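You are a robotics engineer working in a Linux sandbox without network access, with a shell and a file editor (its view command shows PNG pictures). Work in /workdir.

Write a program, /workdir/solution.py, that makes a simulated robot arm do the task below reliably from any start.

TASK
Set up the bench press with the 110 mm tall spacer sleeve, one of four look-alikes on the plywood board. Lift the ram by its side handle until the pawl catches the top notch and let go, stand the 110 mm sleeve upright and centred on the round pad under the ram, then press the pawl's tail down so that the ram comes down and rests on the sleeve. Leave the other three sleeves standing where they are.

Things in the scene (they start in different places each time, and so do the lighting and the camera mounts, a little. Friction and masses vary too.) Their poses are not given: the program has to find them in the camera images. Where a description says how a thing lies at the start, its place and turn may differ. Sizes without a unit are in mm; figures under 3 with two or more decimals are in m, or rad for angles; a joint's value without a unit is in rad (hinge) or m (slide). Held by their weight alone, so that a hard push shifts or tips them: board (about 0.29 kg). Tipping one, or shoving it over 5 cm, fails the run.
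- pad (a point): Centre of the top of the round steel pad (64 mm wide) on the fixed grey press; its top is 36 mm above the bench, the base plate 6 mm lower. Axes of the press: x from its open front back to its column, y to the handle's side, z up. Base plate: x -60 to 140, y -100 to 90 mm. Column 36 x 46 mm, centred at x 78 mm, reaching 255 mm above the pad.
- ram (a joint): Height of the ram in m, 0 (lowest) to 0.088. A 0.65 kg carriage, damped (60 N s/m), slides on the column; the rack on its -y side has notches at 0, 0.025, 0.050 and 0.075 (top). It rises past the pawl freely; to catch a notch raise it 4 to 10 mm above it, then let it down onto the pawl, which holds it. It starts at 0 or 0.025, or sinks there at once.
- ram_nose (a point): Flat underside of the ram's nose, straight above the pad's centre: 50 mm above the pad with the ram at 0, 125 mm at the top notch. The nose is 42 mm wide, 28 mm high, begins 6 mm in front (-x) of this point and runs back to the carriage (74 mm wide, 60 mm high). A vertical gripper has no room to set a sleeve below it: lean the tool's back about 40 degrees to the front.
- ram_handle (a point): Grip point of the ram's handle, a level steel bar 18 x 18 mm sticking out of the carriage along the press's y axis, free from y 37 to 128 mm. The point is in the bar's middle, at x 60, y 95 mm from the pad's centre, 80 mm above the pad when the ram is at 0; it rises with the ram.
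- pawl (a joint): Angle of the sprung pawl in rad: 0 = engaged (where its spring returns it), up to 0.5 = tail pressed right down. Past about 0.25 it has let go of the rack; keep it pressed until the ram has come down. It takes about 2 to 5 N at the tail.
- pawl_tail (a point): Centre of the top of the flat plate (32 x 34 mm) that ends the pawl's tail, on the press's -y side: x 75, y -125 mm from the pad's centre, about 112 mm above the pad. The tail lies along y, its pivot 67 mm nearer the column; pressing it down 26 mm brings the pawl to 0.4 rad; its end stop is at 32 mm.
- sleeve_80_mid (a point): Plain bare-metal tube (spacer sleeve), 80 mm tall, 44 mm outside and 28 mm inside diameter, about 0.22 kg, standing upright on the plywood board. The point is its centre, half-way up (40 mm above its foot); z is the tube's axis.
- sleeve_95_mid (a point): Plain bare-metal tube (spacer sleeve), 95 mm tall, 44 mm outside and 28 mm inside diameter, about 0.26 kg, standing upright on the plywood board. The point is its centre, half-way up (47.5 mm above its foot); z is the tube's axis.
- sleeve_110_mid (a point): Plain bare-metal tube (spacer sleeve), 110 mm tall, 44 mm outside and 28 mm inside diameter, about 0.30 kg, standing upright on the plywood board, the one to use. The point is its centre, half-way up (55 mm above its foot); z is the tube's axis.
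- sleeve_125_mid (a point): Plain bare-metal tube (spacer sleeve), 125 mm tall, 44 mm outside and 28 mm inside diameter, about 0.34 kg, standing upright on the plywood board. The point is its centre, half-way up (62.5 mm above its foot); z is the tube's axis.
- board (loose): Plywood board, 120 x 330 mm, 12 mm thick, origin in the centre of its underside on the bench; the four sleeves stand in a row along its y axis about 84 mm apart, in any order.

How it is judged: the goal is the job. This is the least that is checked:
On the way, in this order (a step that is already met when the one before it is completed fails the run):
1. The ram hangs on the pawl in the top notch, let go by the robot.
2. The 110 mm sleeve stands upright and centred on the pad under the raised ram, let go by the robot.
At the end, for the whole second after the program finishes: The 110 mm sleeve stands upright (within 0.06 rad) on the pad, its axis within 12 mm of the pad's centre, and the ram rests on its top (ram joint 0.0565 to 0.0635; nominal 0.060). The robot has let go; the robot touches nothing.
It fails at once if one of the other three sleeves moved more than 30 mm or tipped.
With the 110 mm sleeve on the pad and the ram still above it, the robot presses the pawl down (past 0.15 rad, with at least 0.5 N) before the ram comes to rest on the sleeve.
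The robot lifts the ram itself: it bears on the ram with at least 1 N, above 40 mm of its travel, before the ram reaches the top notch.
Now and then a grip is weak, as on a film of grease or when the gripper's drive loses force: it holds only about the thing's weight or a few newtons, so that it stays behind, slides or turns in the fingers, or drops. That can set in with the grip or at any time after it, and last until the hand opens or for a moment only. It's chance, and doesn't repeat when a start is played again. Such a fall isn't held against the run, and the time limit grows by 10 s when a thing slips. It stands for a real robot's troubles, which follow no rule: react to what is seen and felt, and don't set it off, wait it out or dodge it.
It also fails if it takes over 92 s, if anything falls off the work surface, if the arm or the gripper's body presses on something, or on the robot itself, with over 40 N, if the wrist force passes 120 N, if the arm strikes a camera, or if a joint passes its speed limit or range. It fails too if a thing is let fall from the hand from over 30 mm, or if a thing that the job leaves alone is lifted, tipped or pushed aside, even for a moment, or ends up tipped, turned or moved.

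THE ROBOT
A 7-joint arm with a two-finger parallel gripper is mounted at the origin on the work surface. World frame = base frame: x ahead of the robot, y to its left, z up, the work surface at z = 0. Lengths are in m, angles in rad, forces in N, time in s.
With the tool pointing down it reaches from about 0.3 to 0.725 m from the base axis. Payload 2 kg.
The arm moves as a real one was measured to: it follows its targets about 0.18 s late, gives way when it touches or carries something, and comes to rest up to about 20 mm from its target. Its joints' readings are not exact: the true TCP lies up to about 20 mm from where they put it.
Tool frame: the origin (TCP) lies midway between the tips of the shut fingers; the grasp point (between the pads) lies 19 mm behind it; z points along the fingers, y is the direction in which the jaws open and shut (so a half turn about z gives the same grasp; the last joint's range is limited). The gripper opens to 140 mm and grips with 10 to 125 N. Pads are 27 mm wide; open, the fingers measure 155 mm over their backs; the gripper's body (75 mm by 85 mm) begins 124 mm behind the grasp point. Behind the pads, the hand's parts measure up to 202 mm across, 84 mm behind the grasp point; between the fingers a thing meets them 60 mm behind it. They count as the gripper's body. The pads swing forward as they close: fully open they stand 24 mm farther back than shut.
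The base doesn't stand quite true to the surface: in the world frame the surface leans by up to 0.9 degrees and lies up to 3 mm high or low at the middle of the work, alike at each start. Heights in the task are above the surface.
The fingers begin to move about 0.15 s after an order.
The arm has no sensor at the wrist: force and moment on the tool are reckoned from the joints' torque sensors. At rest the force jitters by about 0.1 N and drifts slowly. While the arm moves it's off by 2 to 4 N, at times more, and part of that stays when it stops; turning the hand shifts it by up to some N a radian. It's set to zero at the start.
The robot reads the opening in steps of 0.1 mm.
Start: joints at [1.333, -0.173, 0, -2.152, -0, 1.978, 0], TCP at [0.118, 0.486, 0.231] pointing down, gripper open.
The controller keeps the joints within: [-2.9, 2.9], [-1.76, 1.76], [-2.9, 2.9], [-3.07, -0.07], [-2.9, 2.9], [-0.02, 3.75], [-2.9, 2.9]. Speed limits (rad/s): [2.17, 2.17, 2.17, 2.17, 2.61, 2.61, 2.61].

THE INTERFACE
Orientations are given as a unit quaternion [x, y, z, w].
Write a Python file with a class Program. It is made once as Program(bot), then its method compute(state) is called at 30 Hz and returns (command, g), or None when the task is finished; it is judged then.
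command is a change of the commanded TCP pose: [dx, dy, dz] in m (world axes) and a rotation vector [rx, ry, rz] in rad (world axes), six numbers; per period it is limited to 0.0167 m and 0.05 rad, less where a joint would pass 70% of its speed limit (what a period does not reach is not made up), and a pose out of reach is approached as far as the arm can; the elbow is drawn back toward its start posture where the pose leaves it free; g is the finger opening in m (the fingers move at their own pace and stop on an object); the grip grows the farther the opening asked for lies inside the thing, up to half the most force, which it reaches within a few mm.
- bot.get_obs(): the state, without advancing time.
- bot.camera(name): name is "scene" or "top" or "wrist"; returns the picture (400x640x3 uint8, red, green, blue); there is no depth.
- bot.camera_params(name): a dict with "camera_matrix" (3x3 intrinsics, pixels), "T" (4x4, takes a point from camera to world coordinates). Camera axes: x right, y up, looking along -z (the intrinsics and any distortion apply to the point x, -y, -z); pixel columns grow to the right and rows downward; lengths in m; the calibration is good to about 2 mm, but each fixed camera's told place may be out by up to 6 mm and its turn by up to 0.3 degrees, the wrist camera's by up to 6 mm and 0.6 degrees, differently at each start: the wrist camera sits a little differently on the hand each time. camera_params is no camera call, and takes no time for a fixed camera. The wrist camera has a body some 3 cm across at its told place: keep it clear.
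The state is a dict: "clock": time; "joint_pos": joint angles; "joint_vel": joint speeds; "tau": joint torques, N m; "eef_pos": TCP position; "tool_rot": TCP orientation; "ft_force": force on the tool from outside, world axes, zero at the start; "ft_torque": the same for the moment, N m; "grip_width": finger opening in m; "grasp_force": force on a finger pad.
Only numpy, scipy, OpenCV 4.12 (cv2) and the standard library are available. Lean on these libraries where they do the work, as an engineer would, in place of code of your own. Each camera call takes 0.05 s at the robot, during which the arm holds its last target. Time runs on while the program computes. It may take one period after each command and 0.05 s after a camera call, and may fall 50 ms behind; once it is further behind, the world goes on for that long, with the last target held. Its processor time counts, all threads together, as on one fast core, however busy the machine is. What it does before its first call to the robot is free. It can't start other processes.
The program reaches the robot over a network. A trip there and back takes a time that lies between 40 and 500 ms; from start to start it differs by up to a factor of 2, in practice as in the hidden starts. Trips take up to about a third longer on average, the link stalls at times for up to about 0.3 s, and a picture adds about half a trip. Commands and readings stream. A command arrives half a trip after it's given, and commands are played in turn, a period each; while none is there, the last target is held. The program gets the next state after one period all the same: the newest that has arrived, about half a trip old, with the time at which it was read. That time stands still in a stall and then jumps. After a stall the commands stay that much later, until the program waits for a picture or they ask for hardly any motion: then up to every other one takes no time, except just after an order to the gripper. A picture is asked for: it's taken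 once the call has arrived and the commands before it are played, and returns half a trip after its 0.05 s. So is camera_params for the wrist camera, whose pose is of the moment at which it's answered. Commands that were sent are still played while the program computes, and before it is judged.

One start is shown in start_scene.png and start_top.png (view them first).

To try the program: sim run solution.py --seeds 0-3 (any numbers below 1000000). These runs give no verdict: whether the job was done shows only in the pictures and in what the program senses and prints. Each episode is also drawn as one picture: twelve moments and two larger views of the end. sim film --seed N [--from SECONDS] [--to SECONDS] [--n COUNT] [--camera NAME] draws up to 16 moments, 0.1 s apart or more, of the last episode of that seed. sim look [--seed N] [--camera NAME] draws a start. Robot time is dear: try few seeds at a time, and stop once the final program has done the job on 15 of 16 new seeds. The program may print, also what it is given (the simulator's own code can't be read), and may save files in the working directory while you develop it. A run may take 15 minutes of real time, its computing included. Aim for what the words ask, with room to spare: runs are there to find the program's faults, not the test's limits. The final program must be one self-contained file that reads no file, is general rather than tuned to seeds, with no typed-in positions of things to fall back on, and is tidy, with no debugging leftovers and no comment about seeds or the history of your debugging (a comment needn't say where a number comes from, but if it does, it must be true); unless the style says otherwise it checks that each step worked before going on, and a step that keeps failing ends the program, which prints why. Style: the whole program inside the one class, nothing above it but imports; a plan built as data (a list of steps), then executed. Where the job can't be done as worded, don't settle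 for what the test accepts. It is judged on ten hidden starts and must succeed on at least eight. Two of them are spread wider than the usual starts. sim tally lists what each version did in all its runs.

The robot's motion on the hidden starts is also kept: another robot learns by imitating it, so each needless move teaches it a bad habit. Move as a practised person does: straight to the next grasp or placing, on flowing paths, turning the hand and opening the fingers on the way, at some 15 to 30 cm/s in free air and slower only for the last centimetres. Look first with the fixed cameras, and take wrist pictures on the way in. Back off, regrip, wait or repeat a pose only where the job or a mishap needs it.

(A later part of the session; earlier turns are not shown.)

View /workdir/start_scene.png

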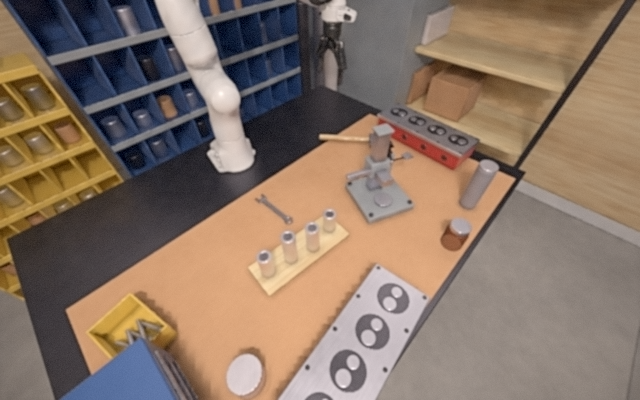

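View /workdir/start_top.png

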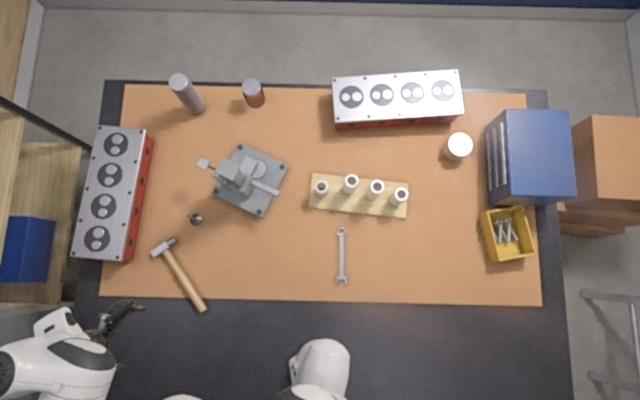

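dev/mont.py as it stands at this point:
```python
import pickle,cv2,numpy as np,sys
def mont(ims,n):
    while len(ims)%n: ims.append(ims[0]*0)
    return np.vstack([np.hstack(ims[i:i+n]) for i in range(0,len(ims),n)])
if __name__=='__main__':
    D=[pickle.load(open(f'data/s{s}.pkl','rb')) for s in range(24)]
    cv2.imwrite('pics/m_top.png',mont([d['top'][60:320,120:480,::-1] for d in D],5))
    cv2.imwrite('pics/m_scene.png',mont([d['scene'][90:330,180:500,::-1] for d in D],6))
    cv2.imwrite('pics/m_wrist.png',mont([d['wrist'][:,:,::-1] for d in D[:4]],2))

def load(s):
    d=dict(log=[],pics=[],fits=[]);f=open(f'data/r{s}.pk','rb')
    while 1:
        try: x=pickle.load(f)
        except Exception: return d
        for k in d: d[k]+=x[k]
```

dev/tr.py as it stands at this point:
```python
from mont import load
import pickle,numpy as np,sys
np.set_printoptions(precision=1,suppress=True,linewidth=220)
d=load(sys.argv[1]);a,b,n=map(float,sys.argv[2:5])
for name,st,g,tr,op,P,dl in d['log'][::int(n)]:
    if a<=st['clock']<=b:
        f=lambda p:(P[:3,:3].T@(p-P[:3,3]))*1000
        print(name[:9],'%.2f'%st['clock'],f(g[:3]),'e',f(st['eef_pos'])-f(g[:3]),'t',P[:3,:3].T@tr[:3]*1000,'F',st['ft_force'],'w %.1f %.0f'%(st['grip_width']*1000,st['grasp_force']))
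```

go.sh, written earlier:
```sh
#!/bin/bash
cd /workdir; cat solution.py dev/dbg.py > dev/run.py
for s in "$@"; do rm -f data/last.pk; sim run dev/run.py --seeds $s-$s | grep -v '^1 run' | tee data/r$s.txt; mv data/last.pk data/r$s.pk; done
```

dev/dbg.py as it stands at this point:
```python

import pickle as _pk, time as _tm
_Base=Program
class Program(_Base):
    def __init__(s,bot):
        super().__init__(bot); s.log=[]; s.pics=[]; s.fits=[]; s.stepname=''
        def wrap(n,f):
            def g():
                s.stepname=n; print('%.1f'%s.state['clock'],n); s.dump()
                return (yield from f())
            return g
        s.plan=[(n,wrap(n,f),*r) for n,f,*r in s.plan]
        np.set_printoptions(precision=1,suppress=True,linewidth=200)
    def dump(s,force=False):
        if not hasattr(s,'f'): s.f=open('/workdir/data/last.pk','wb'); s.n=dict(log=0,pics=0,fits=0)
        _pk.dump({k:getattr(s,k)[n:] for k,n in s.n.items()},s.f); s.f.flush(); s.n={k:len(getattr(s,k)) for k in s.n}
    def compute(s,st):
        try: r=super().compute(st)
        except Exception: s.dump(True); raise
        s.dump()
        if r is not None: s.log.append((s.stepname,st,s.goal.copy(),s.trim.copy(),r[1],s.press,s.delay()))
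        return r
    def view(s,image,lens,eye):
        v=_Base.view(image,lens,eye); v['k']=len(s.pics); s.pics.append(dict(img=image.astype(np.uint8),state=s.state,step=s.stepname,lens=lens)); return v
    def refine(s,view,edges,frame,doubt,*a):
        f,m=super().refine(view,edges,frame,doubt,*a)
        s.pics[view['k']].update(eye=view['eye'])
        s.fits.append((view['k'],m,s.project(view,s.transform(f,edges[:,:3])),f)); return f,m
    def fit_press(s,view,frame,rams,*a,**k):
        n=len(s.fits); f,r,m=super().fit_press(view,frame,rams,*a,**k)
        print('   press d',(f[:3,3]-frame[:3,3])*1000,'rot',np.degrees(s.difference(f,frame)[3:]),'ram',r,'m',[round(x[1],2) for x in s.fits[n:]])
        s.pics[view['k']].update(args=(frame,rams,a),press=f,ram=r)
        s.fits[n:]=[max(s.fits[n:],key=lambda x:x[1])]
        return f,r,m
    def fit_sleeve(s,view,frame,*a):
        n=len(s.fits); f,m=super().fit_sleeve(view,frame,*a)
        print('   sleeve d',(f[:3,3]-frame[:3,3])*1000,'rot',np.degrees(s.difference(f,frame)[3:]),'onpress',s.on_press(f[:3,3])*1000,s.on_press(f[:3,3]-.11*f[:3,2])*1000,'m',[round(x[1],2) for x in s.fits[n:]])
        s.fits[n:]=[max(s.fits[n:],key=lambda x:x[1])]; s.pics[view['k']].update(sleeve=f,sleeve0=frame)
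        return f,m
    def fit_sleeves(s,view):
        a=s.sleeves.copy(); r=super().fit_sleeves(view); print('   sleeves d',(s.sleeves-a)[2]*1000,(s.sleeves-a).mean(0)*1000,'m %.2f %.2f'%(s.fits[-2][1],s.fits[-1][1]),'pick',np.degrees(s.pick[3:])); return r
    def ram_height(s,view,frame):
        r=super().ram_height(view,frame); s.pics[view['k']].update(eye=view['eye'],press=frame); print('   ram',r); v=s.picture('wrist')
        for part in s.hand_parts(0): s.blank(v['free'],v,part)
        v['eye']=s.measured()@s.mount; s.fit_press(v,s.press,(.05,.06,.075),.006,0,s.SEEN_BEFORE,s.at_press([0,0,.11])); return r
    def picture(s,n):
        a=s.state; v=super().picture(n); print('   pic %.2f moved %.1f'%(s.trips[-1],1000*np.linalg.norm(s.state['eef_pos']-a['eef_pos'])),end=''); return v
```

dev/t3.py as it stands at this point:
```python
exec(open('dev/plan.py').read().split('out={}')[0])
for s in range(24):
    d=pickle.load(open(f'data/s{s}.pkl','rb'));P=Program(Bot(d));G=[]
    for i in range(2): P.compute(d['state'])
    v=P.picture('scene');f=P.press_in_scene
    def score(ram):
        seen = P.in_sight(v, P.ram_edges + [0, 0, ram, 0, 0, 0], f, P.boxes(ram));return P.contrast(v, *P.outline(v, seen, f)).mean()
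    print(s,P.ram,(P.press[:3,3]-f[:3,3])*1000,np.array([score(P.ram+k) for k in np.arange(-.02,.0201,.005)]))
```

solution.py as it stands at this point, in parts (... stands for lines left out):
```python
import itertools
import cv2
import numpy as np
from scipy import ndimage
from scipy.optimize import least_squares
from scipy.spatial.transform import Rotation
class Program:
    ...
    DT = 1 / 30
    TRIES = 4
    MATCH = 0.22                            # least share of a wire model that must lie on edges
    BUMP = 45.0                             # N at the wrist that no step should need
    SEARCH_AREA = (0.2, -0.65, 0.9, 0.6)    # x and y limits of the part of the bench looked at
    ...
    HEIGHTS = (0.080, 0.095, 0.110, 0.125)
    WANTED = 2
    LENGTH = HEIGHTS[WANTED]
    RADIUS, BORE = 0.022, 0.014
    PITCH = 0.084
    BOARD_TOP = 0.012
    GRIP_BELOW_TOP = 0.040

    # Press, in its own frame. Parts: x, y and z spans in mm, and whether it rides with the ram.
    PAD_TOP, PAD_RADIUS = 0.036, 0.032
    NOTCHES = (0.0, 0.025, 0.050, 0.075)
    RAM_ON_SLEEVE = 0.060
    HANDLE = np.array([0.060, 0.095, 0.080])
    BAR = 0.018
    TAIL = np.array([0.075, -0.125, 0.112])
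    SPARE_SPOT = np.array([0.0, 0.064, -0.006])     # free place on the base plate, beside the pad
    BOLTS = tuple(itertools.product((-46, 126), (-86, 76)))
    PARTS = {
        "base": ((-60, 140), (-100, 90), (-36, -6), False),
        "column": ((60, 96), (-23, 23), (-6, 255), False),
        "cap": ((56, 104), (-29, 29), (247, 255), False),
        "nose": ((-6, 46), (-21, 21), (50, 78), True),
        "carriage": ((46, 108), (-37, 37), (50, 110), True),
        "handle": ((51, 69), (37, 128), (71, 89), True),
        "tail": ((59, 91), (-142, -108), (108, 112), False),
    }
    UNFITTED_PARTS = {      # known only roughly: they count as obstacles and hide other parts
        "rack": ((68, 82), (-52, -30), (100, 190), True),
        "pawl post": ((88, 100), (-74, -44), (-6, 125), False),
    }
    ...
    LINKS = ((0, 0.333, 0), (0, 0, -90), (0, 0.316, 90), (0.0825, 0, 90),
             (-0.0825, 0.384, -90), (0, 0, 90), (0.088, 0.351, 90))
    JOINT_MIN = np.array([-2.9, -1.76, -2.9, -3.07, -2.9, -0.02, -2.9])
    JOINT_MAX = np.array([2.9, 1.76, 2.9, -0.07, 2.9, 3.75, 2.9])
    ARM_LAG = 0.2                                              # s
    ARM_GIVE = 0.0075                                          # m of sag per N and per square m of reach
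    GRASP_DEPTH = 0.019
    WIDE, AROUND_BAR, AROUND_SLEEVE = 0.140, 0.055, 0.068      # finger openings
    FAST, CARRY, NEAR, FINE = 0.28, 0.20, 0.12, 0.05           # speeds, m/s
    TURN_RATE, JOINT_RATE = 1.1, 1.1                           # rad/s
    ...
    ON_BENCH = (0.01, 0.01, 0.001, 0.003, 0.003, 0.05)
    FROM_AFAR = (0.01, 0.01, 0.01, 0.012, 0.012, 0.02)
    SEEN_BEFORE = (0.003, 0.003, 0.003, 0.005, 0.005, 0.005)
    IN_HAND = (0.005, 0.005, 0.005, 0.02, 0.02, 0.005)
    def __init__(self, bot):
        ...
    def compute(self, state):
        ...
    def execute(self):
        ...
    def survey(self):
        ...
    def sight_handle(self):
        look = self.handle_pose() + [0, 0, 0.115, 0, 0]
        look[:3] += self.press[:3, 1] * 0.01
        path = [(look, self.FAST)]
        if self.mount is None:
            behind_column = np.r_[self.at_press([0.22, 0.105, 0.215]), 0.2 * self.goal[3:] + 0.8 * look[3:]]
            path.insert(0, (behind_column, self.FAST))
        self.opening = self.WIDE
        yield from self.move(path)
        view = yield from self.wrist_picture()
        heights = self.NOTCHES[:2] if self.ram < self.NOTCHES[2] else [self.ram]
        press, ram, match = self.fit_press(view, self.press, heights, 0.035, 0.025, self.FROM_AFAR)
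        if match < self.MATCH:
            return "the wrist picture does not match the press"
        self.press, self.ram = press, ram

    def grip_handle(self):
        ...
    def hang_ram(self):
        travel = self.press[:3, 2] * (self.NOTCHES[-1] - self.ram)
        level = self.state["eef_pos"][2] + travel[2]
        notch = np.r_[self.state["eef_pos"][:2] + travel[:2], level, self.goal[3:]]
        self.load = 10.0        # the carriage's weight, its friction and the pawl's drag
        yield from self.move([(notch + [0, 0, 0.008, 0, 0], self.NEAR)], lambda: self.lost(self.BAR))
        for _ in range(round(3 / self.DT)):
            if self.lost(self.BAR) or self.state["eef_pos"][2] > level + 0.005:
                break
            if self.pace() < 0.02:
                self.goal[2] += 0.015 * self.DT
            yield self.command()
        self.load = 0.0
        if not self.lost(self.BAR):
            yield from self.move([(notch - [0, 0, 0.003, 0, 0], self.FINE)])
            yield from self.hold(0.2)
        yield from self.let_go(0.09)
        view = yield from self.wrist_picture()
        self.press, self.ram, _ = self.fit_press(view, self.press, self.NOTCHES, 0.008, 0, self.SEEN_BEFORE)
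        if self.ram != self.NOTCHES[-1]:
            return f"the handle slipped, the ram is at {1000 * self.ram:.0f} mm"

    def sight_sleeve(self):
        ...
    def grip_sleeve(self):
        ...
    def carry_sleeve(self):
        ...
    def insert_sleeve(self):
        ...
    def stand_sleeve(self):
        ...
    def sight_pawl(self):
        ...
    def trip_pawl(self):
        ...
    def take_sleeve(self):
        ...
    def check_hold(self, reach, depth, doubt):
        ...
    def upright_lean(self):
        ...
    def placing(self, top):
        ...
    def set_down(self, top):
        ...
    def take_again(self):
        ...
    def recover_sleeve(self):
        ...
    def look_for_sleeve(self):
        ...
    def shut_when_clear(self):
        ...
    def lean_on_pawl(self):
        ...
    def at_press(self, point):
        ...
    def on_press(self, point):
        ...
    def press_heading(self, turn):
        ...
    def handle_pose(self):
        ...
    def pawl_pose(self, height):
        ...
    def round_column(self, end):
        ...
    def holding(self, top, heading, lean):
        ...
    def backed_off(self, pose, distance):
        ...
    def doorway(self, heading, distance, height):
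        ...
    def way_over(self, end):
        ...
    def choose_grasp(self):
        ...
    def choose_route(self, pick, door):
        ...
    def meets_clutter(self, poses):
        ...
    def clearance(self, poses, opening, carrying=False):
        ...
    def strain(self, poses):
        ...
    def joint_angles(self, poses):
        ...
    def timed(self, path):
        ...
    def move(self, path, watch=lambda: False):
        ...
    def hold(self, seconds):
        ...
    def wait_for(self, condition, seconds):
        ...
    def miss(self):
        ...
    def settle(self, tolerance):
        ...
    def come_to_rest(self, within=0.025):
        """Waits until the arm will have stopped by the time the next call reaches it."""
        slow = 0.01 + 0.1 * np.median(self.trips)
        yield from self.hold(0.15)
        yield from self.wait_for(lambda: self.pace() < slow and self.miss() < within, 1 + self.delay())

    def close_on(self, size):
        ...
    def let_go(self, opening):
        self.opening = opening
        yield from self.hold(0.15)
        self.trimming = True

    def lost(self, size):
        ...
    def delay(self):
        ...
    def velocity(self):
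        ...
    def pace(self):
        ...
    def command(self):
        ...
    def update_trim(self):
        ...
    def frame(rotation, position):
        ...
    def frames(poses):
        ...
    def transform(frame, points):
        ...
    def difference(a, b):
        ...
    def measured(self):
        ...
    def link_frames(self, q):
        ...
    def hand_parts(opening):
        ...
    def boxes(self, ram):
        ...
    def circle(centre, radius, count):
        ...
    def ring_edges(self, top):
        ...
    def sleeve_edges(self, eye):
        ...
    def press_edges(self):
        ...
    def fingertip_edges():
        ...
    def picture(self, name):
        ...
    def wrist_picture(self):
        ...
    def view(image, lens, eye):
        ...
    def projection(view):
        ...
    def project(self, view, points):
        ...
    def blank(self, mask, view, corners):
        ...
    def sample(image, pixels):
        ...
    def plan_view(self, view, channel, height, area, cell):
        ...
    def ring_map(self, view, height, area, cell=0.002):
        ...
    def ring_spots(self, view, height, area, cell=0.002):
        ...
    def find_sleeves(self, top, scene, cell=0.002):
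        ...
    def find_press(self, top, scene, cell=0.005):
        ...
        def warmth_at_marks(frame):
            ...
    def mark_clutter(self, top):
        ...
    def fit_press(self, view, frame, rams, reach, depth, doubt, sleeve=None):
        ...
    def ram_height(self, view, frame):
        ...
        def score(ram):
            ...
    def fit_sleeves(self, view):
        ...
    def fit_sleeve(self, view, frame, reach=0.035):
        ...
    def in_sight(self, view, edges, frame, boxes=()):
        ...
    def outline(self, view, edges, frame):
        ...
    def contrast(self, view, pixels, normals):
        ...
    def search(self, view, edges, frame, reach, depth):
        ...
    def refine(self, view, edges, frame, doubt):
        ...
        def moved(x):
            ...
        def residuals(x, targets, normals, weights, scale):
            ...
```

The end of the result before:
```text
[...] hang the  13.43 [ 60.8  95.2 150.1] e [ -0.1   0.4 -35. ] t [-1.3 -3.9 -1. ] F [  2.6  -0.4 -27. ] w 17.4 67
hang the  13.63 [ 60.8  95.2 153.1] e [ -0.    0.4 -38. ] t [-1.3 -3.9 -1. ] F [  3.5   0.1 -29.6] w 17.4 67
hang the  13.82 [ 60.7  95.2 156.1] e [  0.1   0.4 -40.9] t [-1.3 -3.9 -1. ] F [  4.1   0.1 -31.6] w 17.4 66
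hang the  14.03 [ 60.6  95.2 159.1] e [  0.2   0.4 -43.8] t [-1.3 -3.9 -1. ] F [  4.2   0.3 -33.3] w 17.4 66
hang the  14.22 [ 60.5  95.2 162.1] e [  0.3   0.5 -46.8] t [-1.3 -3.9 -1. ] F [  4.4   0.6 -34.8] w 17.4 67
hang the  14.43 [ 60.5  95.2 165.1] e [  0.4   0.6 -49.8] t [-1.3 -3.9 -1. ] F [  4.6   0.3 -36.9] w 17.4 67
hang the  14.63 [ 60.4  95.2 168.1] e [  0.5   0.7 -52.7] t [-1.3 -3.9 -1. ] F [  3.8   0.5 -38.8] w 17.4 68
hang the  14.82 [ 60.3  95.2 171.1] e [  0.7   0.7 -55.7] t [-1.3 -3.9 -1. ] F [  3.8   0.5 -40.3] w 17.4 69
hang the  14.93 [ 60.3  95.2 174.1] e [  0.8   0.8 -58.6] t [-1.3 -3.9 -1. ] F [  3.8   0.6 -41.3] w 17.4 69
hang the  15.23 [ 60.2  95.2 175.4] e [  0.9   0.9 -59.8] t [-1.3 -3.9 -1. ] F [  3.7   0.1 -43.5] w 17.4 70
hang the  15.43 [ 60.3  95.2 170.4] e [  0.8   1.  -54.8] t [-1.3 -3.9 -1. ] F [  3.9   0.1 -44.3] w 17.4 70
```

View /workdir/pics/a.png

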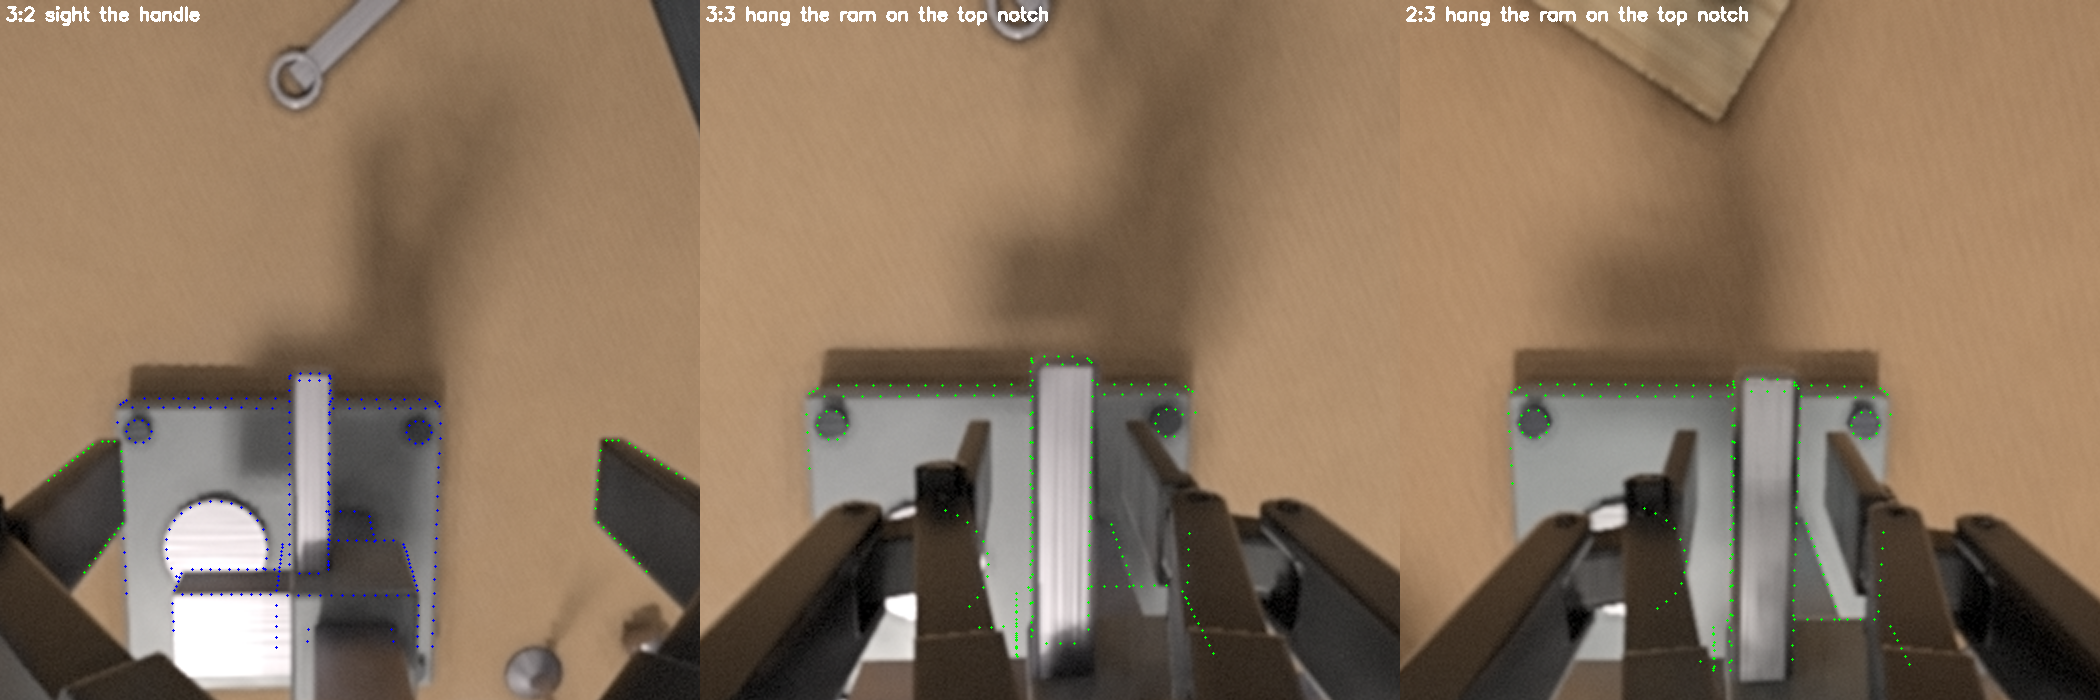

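```bash
cd /workdir; python3 - <<'E'
s=open('solution.py').read()
def rep(a,b):
    global s
    assert s.count(a)==1,a
    s=s.replace(a,b)
def sect(a,b,new):
    global s
    i=s.index(a);j=s.index(b,i);s=s[:i]+new+s[j:]
sect("        self.load = 10.0","        view = yield",'''        unloaded = self.state["ft_force"][2]
        self.load = 11.0        # the carriage's weight, its friction and the pawl's drag
        yield from self.move([(notch + [0, 0, 0.008, 0, 0], self.NEAR)], lambda: self.lost(self.BAR))
        for _ in range(round(2.5 / self.DT)):
            height, still = self.state["eef_pos"][2], self.pace() < 0.02
            if self.lost(self.BAR) or height > level + 0.005:
                break
            if still and unloaded - self.state["ft_force"][2] > 25:
                notch[2] = height - (self.RAM_TRAVEL - self.NOTCHES[-1])
                break
            self.goal[2] += 0.02 * self.DT * still
            yield self.command()
        self.load = 0.0
        if not self.lost(self.BAR):
            yield from self.move([(notch, 0.03)])
            yield from self.hold(0.1)
        yield from self.let_go(0.10)
''')
rep("    RAM_ON_SLEEVE = 0.060\n","    RAM_ON_SLEEVE, RAM_TRAVEL = 0.060, 0.088\n")
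rep("""        self.opening = opening
        yield from self.hold(0.15)
""","""        self.opening = opening
        yield from self.wait_for(lambda: self.state["grip_width"] > opening - 0.004, 1 + self.delay())
""")
rep("""        yield from self.hold(0.15)
        yield from self.wait_for(lambda: self.pace()""","""        yield from self.hold(0.1)
        yield from self.wait_for(lambda: self.pace()""")
open('solution.py','w').write(s)
s=open('dev/dbg.py').read()
i=s.index("; v=s.picture('wrist')");j=s.index("; return r",i);s=s[:i]+s[j:]
open('dev/dbg.py','w').write(s)
E
cat > dev/t3.py <<'E'
exec(open('dev/plan.py').read().split('out={}')[0])
for s in range(24):
    d=pickle.load(open(f'data/s{s}.pkl','rb'));P=Program(Bot(d));G=[]
    for i in range(2): P.compute(d['state'])
    v=P.picture('scene');f=P.press_in_scene
    print(s,P.ram,np.array([P.fit_press(v,f,[P.ram+k],0.0,0,P.SEEN_BEFORE)[2] for k in (-.01,0,.015)]))
E
python3 dev/t3.py; dev/go.sh 3 4 5
```

```text
0 0.025 [0.457 0.518 0.45 ]
1 0.025 [0.498 0.56  0.46 ]
2 0.0 [0.441 0.497 0.431]
3 0.025 [0.446 0.512 0.444]
4 0.025 [0.442 0.49  0.465]
5 0.025 [0.473 0.546 0.496]
6 0.0 [0.415 0.492 0.426]
7 0.025 [0.449 0.468 0.418]
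8 0.025 [0.422 0.469 0.438]
9 0.025 [0.485 0.558 0.496]
10 0.0 [0.433 0.522 0.432]
11 0.0 [0.443 0.484 0.447]
12 0.025 [0.378 0.429 0.384]
13 0.0 [0.434 0.53  0.452]
14 0.0 [0.372 0.386 0.354]
15 0.0 [0.408 0.443 0.395]
16 0.025 [0.413 0.506 0.42 ]
17 0.0 [0.414 0.499 0.431]
18 0.0 [0.435 0.481 0.448]
19 0.025 [0.449 0.533 0.444]
20 0.025 [0.408 0.473 0.413]
21 0.025 [0.513 0.534 0.498]
22 0.0 [0.409 0.445 0.429]
23 0.025 [0.387 0.415 0.404]
seed 3: ran (33.27 s, 1.16 s of it while the program computed)
  peaks (forces smoothed over 0.04 s; joint_speed as a share of its limit): {'wrist_N': 15.51, 'joint_speed': 0.39}
  printed:
    0.0 survey the bench
       pic 0.16 moved 0.0   pic 0.19 moved 0.0   press d [-1.  -1.7 -0.6] rot [ 0.1 -0.  -1.9] ram 0.025 m [0.49, 0.53]
       press d [ 0.9 -1.4 -0.5] rot [ 0.1 -0.1 -0.1] ram 0.025 m [0.42, 0.52]
    0.6 sight the handle
       pic 0.24 moved 3.4   press d [17.6 -3.9 -0.4] rot [ 0.  -0.9 -1.3] ram 0.025 m [0.41, 0.51]
    4.4 grip the handle
    6.4 hang the ram on the top notch
       pic 0.27 moved 0.5   press d [-3.  1.  3.] rot [-0.5 -0.4  0.2] ram 0.075 m [0.29, 0.34, 0.47, 0.49]
    9.9 sight the sleeve
       pic 0.24 moved 4.5   sleeves d [  1.2  -8.6 -11.1] [-1.7 -9.9 -9. ] m 0.66 0.73 pick [ 14.8 -40. ]
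    13.5 grip the sleeve
    16.5 carry the sleeve to the press
       pic 0.33 moved 3.6   sleeve d [-1.   2.1  4.7] rot [-1.7  1.  -0. ] onpress [-66.9  49.  144.3] [-65.8  53.5  34.4] m [0.62]
       press d [-10.9  -2.7  -7.6] rot [-0.9  0.6  0.1] ram 0.075 m [0.5]
    21.2 bring the sleeve under the ram
       pic 0.25 moved 1.9   sleeve d [ 1.2 -0.4  0.3] rot [-0.3  0.2 -0. ] onpress [ -1.3   1.9 119. ] [1.4 2.1 9. ] m [0.51]
       press d [ 0.4 -1.2  3.5] rot [ 0.2 -0.3 -0.1] ram 0.075 m [0.52]
    23.9 stand the sleeve on the pad
       pic 0.24 moved 0.6   press d [-0.  -0.1 -0.1] rot [ 0. -0.  0.] ram 0.075 m [0.53]
       sleeve d [-3.1 -1.  -0.4] rot [ 0.6  0.6 -0. ] onpress [  2.3   2.3 109.6] [ 3.9  1.9 -0.4] m [0.56]
    25.6 sight the pawl
       pic 0.23 moved 8.7   press d [8.7 3.5 8.5] rot [ 1.2 -0.9  0.3] ram 0.075 m [0.36]
    28.8 trip the pawl
       pic 0.27 moved 0.3   ram 0.0575
    Done: the ram rests on the 110 mm sleeve.
seed 3 drawn, picture: /workdir/pics/film_32_3.png
seed 4: ran (33.9 s, 1.24 s of it while the program computed)
  peaks (forces smoothed over 0.04 s; joint_speed as a share of its limit): {'wrist_N': 15.75, 'joint_speed': 0.51}
  printed:
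    0.0 survey the bench
       pic 0.19 moved 0.0   pic 0.20 moved 0.0   press d [ 0.8 -0.6 -1.2] rot [ 0.4  0.2 -0.7] ram 0.025 m [0.42, 0.46]
       press d [-2.2  3.3 -0.1] rot [ 0.1 -0.1 -0.2] ram 0.025 m [0.41, 0.49]
    0.7 sight the handle
       pic 0.24 moved 2.8   press d [20.2 -7.4  5.7] rot [ 0.3 -1.9 -0.9] ram 0.025 m [0.33, 0.43]
    4.5 grip the handle
    6.6 hang the ram on the top notch
       pic 0.26 moved 0.4   press d [-1.8  1.4 -0.1] rot [-0.2 -0.1  0.1] ram 0.075 m [0.26, 0.29, 0.38, 0.44]
    9.9 sight the sleeve
       pic 0.25 moved 2.9   sleeves d [  3.6 -10.8  -7.4] [  2.  -13.5  -6.2] m 0.46 0.57 pick [ 75.6 -40. ]
    13.6 grip the sleeve
    16.9 carry the sleeve to the press
       pic 0.24 moved 5.0   sleeve d [-2.8  3.7 -0.4] rot [-1.8  0.2  0. ] onpress [-57.4  48.  128.2] [-56.6  53.6  18.4] m [0.56]
       press d [-11.7  -2.5 -13.3] rot [-0.2 -0.  -0.3] ram 0.075 m [0.43]
    20.4 bring the sleeve under the ram
       pic 0.26 moved 2.4   sleeve d [ 1.6 -2.3  1.5] rot [ 0.4  0.5 -0. ] onpress [ -3.    1.2 118.9] [0.8 3.2 9. ] m [0.5]
       press d [ 2.6 -2.3  3.3] rot [-0.3  0.2  0.1] ram 0.075 m [0.39]
    23.1 stand the sleeve on the pad
       pic 0.26 moved 0.8   press d [-1.8  1.9  2.1] rot [-0.3  0.6  0.2] ram 0.075 m [0.47]
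       sleeve d [ 0.1  0.8 -0.4] rot [-0.2  0.2 -0. ] onpress [  0.3  -0.8 109.6] [ 0.4 -0.3 -0.4] m [0.56]
    25.9 sight the pawl
       pic 0.28 moved 9.4   press d [ 8.7  2.3 11.8] rot [ 0.3 -0.8  0.2] ram 0.075 m [0.39]
    29.3 trip the pawl
       pic 0.26 moved 0.3   ram 0.06
    Done: the ram rests on the 110 mm sleeve.
seed 4 drawn, picture: /workdir/pics/film_33_4.png
seed 5: ran (37.51 s, 1.27 s of it while the program computed)
  peaks (forces smoothed over 0.04 s; joint_speed as a share of its limit): {'wrist_N': 15.64, 'joint_speed': 0.62}
  printed:
    0.0 survey the bench
       pic 0.28 moved 0.0   pic 0.23 moved 0.0   press d [ 1.8  0.7 -0.9] rot [ 0.1 -0.1 -1.3] ram 0.025 m [0.48, 0.5]
       press d [ 1.2 -2.8  0.4] rot [ 0.1 -0.   0. ] ram 0.025 m [0.46, 0.54]
    0.9 sight the handle
       pic 0.24 moved 2.4   press d [16.9 -6.2  0.7] rot [ 0.5 -1.7 -1. ] ram 0.025 m [0.42, 0.46]
    4.6 grip the handle
    6.7 hang the ram on the top notch
       pic 0.31 moved 0.1   press d [-1.8  1.8  0.3] rot [-0.2  0.1 -0. ] ram 0.075 m [0.3, 0.36, 0.42, 0.52]
    11.3 sight the sleeve
       pic 0.26 moved 6.8   sleeves d [-3.2 -5.9 -9.2] [-3.8 -9.8 -7. ] m 0.54 0.66 pick [ 61.2 -40. ]
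    15.2 grip the sleeve
    18.5 carry the sleeve to the press
       pic 0.25 moved 5.7   sleeve d [ 0.7 -1.3  0.4] rot [-2.1  0.1 -0. ] onpress [-73.7  41.  128.2] [-75.6  45.6  18.3] m [0.7]
       press d [-12.2  -5.2  -7.5] rot [-1.2  0.6 -0.2] ram 0.075 m [0.51]
    22.7 bring the sleeve under the ram
       pic 0.28 moved 2.5   sleeve d [-0.7  0.6 -0.7] rot [-0.1 -0.1  0. ] onpress [  0.2   1.4 117.5] [2.2 4.6 7.5] m [0.54]
       press d [ 3.5 -0.   3.3] rot [-0.5  0.6  0.2] ram 0.075 m [0.51]
    25.5 stand the sleeve on the pad
       pic 0.23 moved 0.1   press d [-0.2  0.4  0.3] rot [-0.2  0.   0.1] ram 0.075 m [0.51]
       sleeve d [ 0.9 -3.5  0.1] rot [ 0.9 -0.1  0. ] onpress [ -2.6   2.5 110. ] [-1.9  1.  -0. ] m [0.59]
    29.4 sight the pawl
       pic 0.28 moved 6.9   press d [6.3 3.6 5. ] rot [ 0.2 -0.9  0.1] ram 0.075 m [0.34]
    32.9 trip the pawl
       pic 0.29 moved 0.8   ram 0.0625
    Done: the ram rests on the 110 mm sleeve.
seed 5 drawn, picture: /workdir/pics/film_34_5.png
```

```bash
cd /workdir; cat > dev/cal.py <<'E'
import sys,numpy as np,itertools,pickle
sys.path.insert(0,'.')
from mont import load
from solution import Program
from scipy.spatial.transform import Rotation
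np.set_printoptions(precision=3,suppress=True,linewidth=200)
P=Program(None)
def mkview(p):
    v=P.view(p['img'].astype(np.float32),p['lens'],p['eye']);P.state=p['state']
    if p['lens'][0,0]>340 and p['lens'][0,0]<350:
        for part in P.hand_parts(p['state']['grip_width']): P.blank(v['free'],v,P.transform(P.measured(),part))
        import cv2;v['free']=cv2.erode(v['free'],np.ones((5,5),np.uint8),borderValue=0)
    return v
if __name__=='__main__':
  V=[]
  for s in (1,2,3,4,5):
    for p in load(s)['pics']:
        if 'ram' in p and 340<p['lens'][0,0]<350 and p['step']!='trip the pawl': V.append((mkview(p),p['press'],p['ram'],p['step']))
  def sc(fe,rides):
    t=[]
    for v,f,r,st in V:
        b=P.boxes(r);b=b+[.002,-.002]
        e=P.in_sight(v,fe+[0,0,r*rides,0,0,0],f,b)
        if len(e): t.append(P.contrast(v,*P.outline(v,e,f)))
    return np.concatenate(t).mean() if t else 0
  res=sorted(((sc(np.vstack([P.circle(np.array([x,y,z])/1e3,r/1e3,12) for x in (-60+i,140-i) for y in (-100+i,90-i)]),0),i,z,r) for i in (13,14,15,16) for z in (-4,-3,-2,-1,0,1) for r in (6.5,7,7.5,8,8.5)),reverse=True);print(res[:6])
  for name,(*box,rides) in P.PARTS.items():
    for ax in range(3):
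      for e in (0,1):
        out=[]
        for d in range(-4,5):
            b=np.array(box,float);b[ax,e]+=d;rows=[]
            for a2 in range(3):
                if a2==ax: continue
                sp=list(b);sp[ax]=[b[ax,e]];sp[a2]=np.linspace(*b[a2],12)[1:-1];pts=np.array(list(itertools.product(*sp)))/1e3;rows.append(np.c_[pts,np.tile(np.eye(3)[a2],(len(pts),1))])
            out.append(sc(np.vstack(rows),rides))
        print(name,'xyz'[ax],box[ax][e],np.argmax(out)-4,np.array(out).round(2))
E
python3 dev/cal.py; python3 dev/tr.py 4 27.5 29.8 2;  python3 dev/tr.py 5 25.4 29.8 6
```

```text
[(np.float32(0.6398897), 14, -1, 8.5), (np.float32(0.63954145), 14, -1, 8), (np.float32(0.6392531), 14, 0, 8.5), (np.float32(0.63591945), 14, 0, 8), (np.float32(0.6320679), 15, -1, 8.5), (np.float32(0.63101006), 15, -3, 8.5)]
base x -60 0 [0.45 0.5  0.55 0.59 0.62 0.61 0.6  0.59 0.56]
base x 140 -1 [0.64 0.66 0.68 0.69 0.69 0.68 0.65 0.62 0.58]
base y -100 1 [0.45 0.52 0.58 0.62 0.64 0.65 0.62 0.58 0.54]
base y 90 0 [0.45 0.55 0.61 0.64 0.67 0.64 0.59 0.53 0.48]
base z -36 0 [0.63 0.64 0.64 0.65 0.65 0.65 0.64 0.63 0.63]
base z -6 -1 [0.64 0.64 0.65 0.66 0.66 0.65 0.63 0.6  0.58]
column x 60 -4 [0.39 0.35 0.34 0.35 0.33 0.33 0.33 0.3  0.26]
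column x 96 1 [0.26 0.33 0.45 0.52 0.54 0.55 0.51 0.46 0.41]
column y -23 -4 [0.36 0.33 0.32 0.33 0.34 0.34 0.28 0.26 0.27]
column y 23 0 [0.43 0.39 0.41 0.46 0.48 0.47 0.46 0.44 0.42]
column z -6 -1 [0.   0.   0.39 0.4  0.4  0.39 0.38 0.36 0.34]
column z 255 0 [0.   0.   0.13 0.13 0.13 0.13 0.12 0.09 0.09]
cap x 56 0 [0.27 0.33 0.37 0.44 0.51 0.45 0.37 0.3  0.24]
cap x 104 -4 [0.15 0.11 0.11 0.08 0.08 0.1  0.14 0.14 0.12]
cap y -29 3 [0.24 0.26 0.29 0.31 0.31 0.29 0.32 0.33 0.32]
cap y 29 -4 [0 0 0 0 0 0 0 0 0]
cap z 247 4 [0.31 0.35 0.36 0.39 0.41 0.41 0.43 0.45 0.46]
cap z 255 -3 [0.46 0.46 0.45 0.45 0.44 0.4  0.35 0.35 0.3 ]
nose x -6 0 [0.35 0.38 0.45 0.53 0.56 0.54 0.45 0.36 0.31]
nose x 46 4 [0.22 0.19 0.2  0.25 0.32 0.31 0.34 0.73 0.73]
nose y -21 0 [0.25 0.24 0.26 0.36 0.44 0.44 0.42 0.33 0.31]
nose y 21 0 [0.34 0.41 0.5  0.55 0.55 0.52 0.44 0.34 0.28]
nose z 50 2 [0.35 0.38 0.41 0.47 0.52 0.53 0.54 0.53 0.49]
nose z 78 0 [0.42 0.47 0.51 0.52 0.53 0.52 0.49 0.41 0.4 ]
carriage x 46 4 [0.28 0.27 0.28 0.29 0.28 0.26 0.29 0.36 0.42]
carriage x 108 -4 [0.49 0.48 0.47 0.41 0.37 0.29 0.22 0.17 0.18]
carriage y -37 3 [0.24 0.24 0.27 0.3  0.33 0.35 0.38 0.41 0.35]
carriage y 37 -2 [0.32 0.36 0.39 0.39 0.38 0.35 0.31 0.27 0.24]
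carriage z 50 0 [0.36 0.38 0.4  0.43 0.44 0.44 0.44 0.44 0.43]
carriage z 110 -2 [0.43 0.44 0.45 0.44 0.44 0.43 0.41 0.39 0.39]
handle x 51 2 [0.17 0.22 0.27 0.46 0.59 0.58 0.63 0.58 0.43]
handle x 69 0 [0.37 0.49 0.57 0.68 0.7  0.63 0.51 0.43 0.32]
handle y 37 3 [0.   0.   0.53 0.54 0.57 0.6  0.6  0.61 0.6 ]
handle y 128 0 [0.52 0.54 0.58 0.62 0.63 0.6  0.53 0.45 0.36]
handle z 71 4 [0.63 0.63 0.63 0.64 0.64 0.64 0.65 0.66 0.66]
handle z 89 -4 [0.63 0.62 0.62 0.61 0.6  0.59 0.57 0.56 0.56]
tail x 59 1 [0.25 0.36 0.46 0.56 0.63 0.69 0.67 0.61 0.56]
tail x 91 -3 [0.69 0.72 0.72 0.68 0.65 0.57 0.44 0.32 0.22]
tail y -142 1 [0.19 0.31 0.46 0.58 0.66 0.68 0.67 0.65 0.59]
tail y -108 0 [0.36 0.39 0.48 0.62 0.65 0.61 0.51 0.38 0.29]
tail z 108 2 [0.71 0.73 0.74 0.74 0.75 0.75 0.75 0.75 0.75]
tail z 112 -2 [0.75 0.75 0.75 0.75 0.75 0.75 0.75 0.74 0.73]
sight the 27.52 [-22.4 -48.  185. ] e [-29.6  58.4 -45.1] t [-0.6 -2.2  3.3] F [ 3.7 -1.9 -2.1] w 60.2 0
sight the 27.57 [-18.9 -65.4 185. ] e [-32.   72.  -35.4] t [-0.6 -2.2  3.3] F [ 3.3 -2.3 -1.3] w 45.7 0
sight the 27.65 [-15.  -81.6 184.8] e [-31.6  82.8 -21.8] t [-0.6 -2.2  3.3] F [ 2.6 -1.1  0.9] w 26.9 0
sight the 27.72 [ -9.1 -95.5 183.9] e [-31.3  91.1  -9.1] t [-0.6 -2.2  3.3] F [ 3.8 -2.2 -0.9] w 10.2 0
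sight the 27.77 [   0.2 -106.3  181.9] e [-34.2  95.6   1.9] t [-0.6 -2.2  3.3] F [ 0.8 -0.4  0. ] w 0.4 0
sight the 27.85 [  13.4 -113.9  178.6] e [-38.7  92.9  13.4] t [-0.6 -2.2  3.3] F [ 2.9 -0.8  3.1] w 0.0 0
sight the 27.92 [  29.5 -119.1  174.3] e [-47.1  87.2  20.4] t [-0.6 -2.2  3.3] F [1.7 0.2 1.5] w 0.0 0
sight the 27.98 [  46.  -123.2  169.9] e [-56.8  81.3  24.6] t [-0.6 -2.2  3.3] F [ 1.1 -1.1 -0. ] w 0.0 0
sight the 28.00 [  59.8 -126.4  166.1] e [-67.9  80.1  28. ] t [-0.6 -2.2  3.3] F [ 0.8 -1.9  0.9] w 0.0 0
sight the 28.11 [  69.  -128.6  163.6] e [-69.1  59.1  28.1] t [-0.6 -2.2  3.3] F [ 1.8  0.7 -0.8] w 0.0 0
sight the 28.18 [  73.6 -129.7  162.4] e [-68.5  42.5  26.5] t [-0.7 -2.2  3.3] F [ 4.  -0.8  0.2] w 0.0 0
sight the 28.25 [  74.9 -130.   162. ] e [-62.6  28.7  22.6] t [-0.7 -2.3  3.3] F [ 4.9 -0.6  0.3] w 0.0 0
sight the 28.32 [  75. -130.  162.] e [-51.9  18.   16.9] t [-0.7 -2.3  3.3] F [ 4.5 -0.5  1.4] w 0.0 0
sight the 28.36 [  75. -130.  162.] e [-43.6  13.1  13.1] t [-0.7 -2.3  3.3] F [ 1.9 -2.1  0. ] w 0.0 0
sight the 28.44 [  75. -130.  162.] e [-26.3   4.5   7.5] t [-0.7 -2.3  3.3] F [ 3.7 -0.6  0. ] w 0.0 0
sight the 28.51 [  75. -130.  162.] e [-13.4  -1.6   4.1] t [-0.7 -2.3  3.3] F [ 2.4 -0.5 -0. ] w 0.0 0
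sight the 28.58 [  75. -130.  162.] e [-1.8 -7.1  0.8] t [-0.7 -2.3  3.3] F [1.1 0.6 1. ] w 0.0 0
sight the 28.64 [  75. -130.  162.] e [ 4.1 -9.5 -1.2] t [-0.7 -2.3  3.3] F [0.8 2.1 0.3] w 0.0 0
sight the 28.72 [  75. -130.  162.] e [  7.5 -10.3  -2.7] t [-0.7 -2.3  3.3] F [1.6 0.9 0.3] w 0.0 0
sight the 28.78 [  75. -130.  162.] e [ 7.2 -9.4 -3.2] t [-0.7 -2.3  3.3] F [ 2.2  1.4 -0.1] w 0.0 0
trip the  29.39 [  79.7 -125.6  149.1] e [-0.5 -4.1 -1.5] t [-0.4 -1.5  3.7] F [ 2.1  2.6 -0.7] w 0.0 0
trip the  29.47 [  79.2 -126.   146.7] e [ 0.1 -3.7  0.9] t [-0.3 -0.8  4. ] F [ 2.1  2.6 -0.9] w 0.0 0
trip the  29.52 [  78.2 -127.   141.3] e [ 1.  -2.7  6.2] t [-0.3 -0.2  4.3] F [ 1.9  2.3 -1. ] w 0.0 0
trip the  29.61 [  76.9 -128.2  134.1] e [ 2.2 -1.4 13.4] t [-0.3  0.3  4.5] F [ 1.7  2.3 -1. ] w 0.0 0
trip the  29.66 [  75.8 -129.3  127.2] e [ 3.3 -0.3 20.4] t [-0.2  0.6  4.7] F [ 1.7  2.1 -1.2] w 0.0 0
trip the  29.74 [  75.2 -129.8  121.6] e [ 3.8  0.4 25.9] t [-0.1  0.9  4.8] F [ 1.5  2.2 -1.4] w 0.0 0
trip the  29.79 [  75.  -130.   117.2] e [ 3.8  0.7 30.3] t [-0.1  1.   4.9] F [ 1.7  2.4 -1.3] w 0.0 0
stand the 25.78 [16.4 -5.2 63.2] e [ 3.   4.1 -0.4] t [-3.9  9.6  2.2] F [ 2.1 -4.1 -3.9] w 41.5 62
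stand the 25.98 [14.4 -6.2 64.6] e [ 4.8  5.1 -1.8] t [-4.1  8.9  1.9] F [ 2.4 -4.1 -4. ] w 41.5 62
stand the 26.18 [14.4 -6.2 64.6] e [ 3.8  3.7 -1.8] t [-3.9  8.8  1.7] F [ 2.1 -4.5 -3.5] w 41.5 62
stand the 26.38 [14.4 -6.2 64.6] e [ 2.7  2.6 -0.8] t [-4.4  8.3  1.9] F [ 2.5 -3.7 -3.8] w 41.5 62
stand the 26.58 [14.4 -6.2 64.6] e [ 2.4  2.2 -0.4] t [-5.4  7.5  2.1] F [ 2.4 -3.5 -3.8] w 41.5 62
stand the 26.77 [14.4 -6.2 64.6] e [ 2.3  2.1 -0.6] t [-5.9  7.   2.2] F [ 2.3 -3.2 -3.8] w 41.5 62
stand the 26.93 [14.4 -6.2 64.6] e [ 2.2  2.  -0.8] t [-6.3  6.6  2.4] F [ 1.8 -2.8 -3.5] w 41.5 62
stand the 27.18 [14.4 -6.2 64.6] e [ 2.   1.8 -1. ] t [-6.9  6.1  2.7] F [ 2.3 -3.1 -3.7] w 41.5 62
stand the 27.38 [14.4 -6.2 64.6] e [ 1.9  1.6 -1. ] t [-7.4  5.6  3. ] F [ 2.  -3.3 -3.6] w 41.5 62
stand the 27.58 [14.4 -6.2 64.5] e [ 1.8  1.5 -0.9] t [-7.8  5.4  3.1] F [ 2.  -3.2 -3.7] w 41.5 62
stand the 27.77 [14.5 -6.3 61.5] e [1.6 1.5 2.1] t [-7.8  5.4  3.1] F [ 1.8 -3.3 -3.6] w 41.5 62
stand the 27.98 [14.6 -6.4 55.7] e [1.3 1.5 7.8] t [-7.8  5.4  3.1] F [ 1.8 -3.1 -3.7] w 41.5 62
stand the 28.16 [14.6 -6.4 53.6] e [-0.3  1.6  8.7] t [-7.8  5.4  3.1] F [ 1.1 -3.1 -4. ] w 41.5 62
stand the 28.38 [14.6 -6.4 53.6] e [-1.1  0.9  5.3] t [-7.8  5.4  3.1] F [ 0.7 -4.3  1.5] w 41.5 62
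stand the 28.55 [14.6 -6.4 53.6] e [-0.9  0.4  5.3] t [-7.8  5.4  3.1] F [ 1.1 -3.9  0.4] w 41.5 62
stand the 28.77 [14.6 -6.4 53.6] e [-0.8  0.2  5.2] t [-7.8  5.4  3.1] F [ 1.7 -3.5  0.5] w 51.5 0
sight the 28.98 [14.2 -6.  53.3] e [-0.2 -0.8  5.6] t [-7.7  5.5  2.5] F [ 1.1 -4.   0. ] w 68.0 0
sight the 29.72 [ 9.3 -4.1 59.2] e [ 4.7 -2.7 -0.5] t [-7.6  5.9 -0.1] F [ 0.9 -4.1  0.2] w 68.0 0
```

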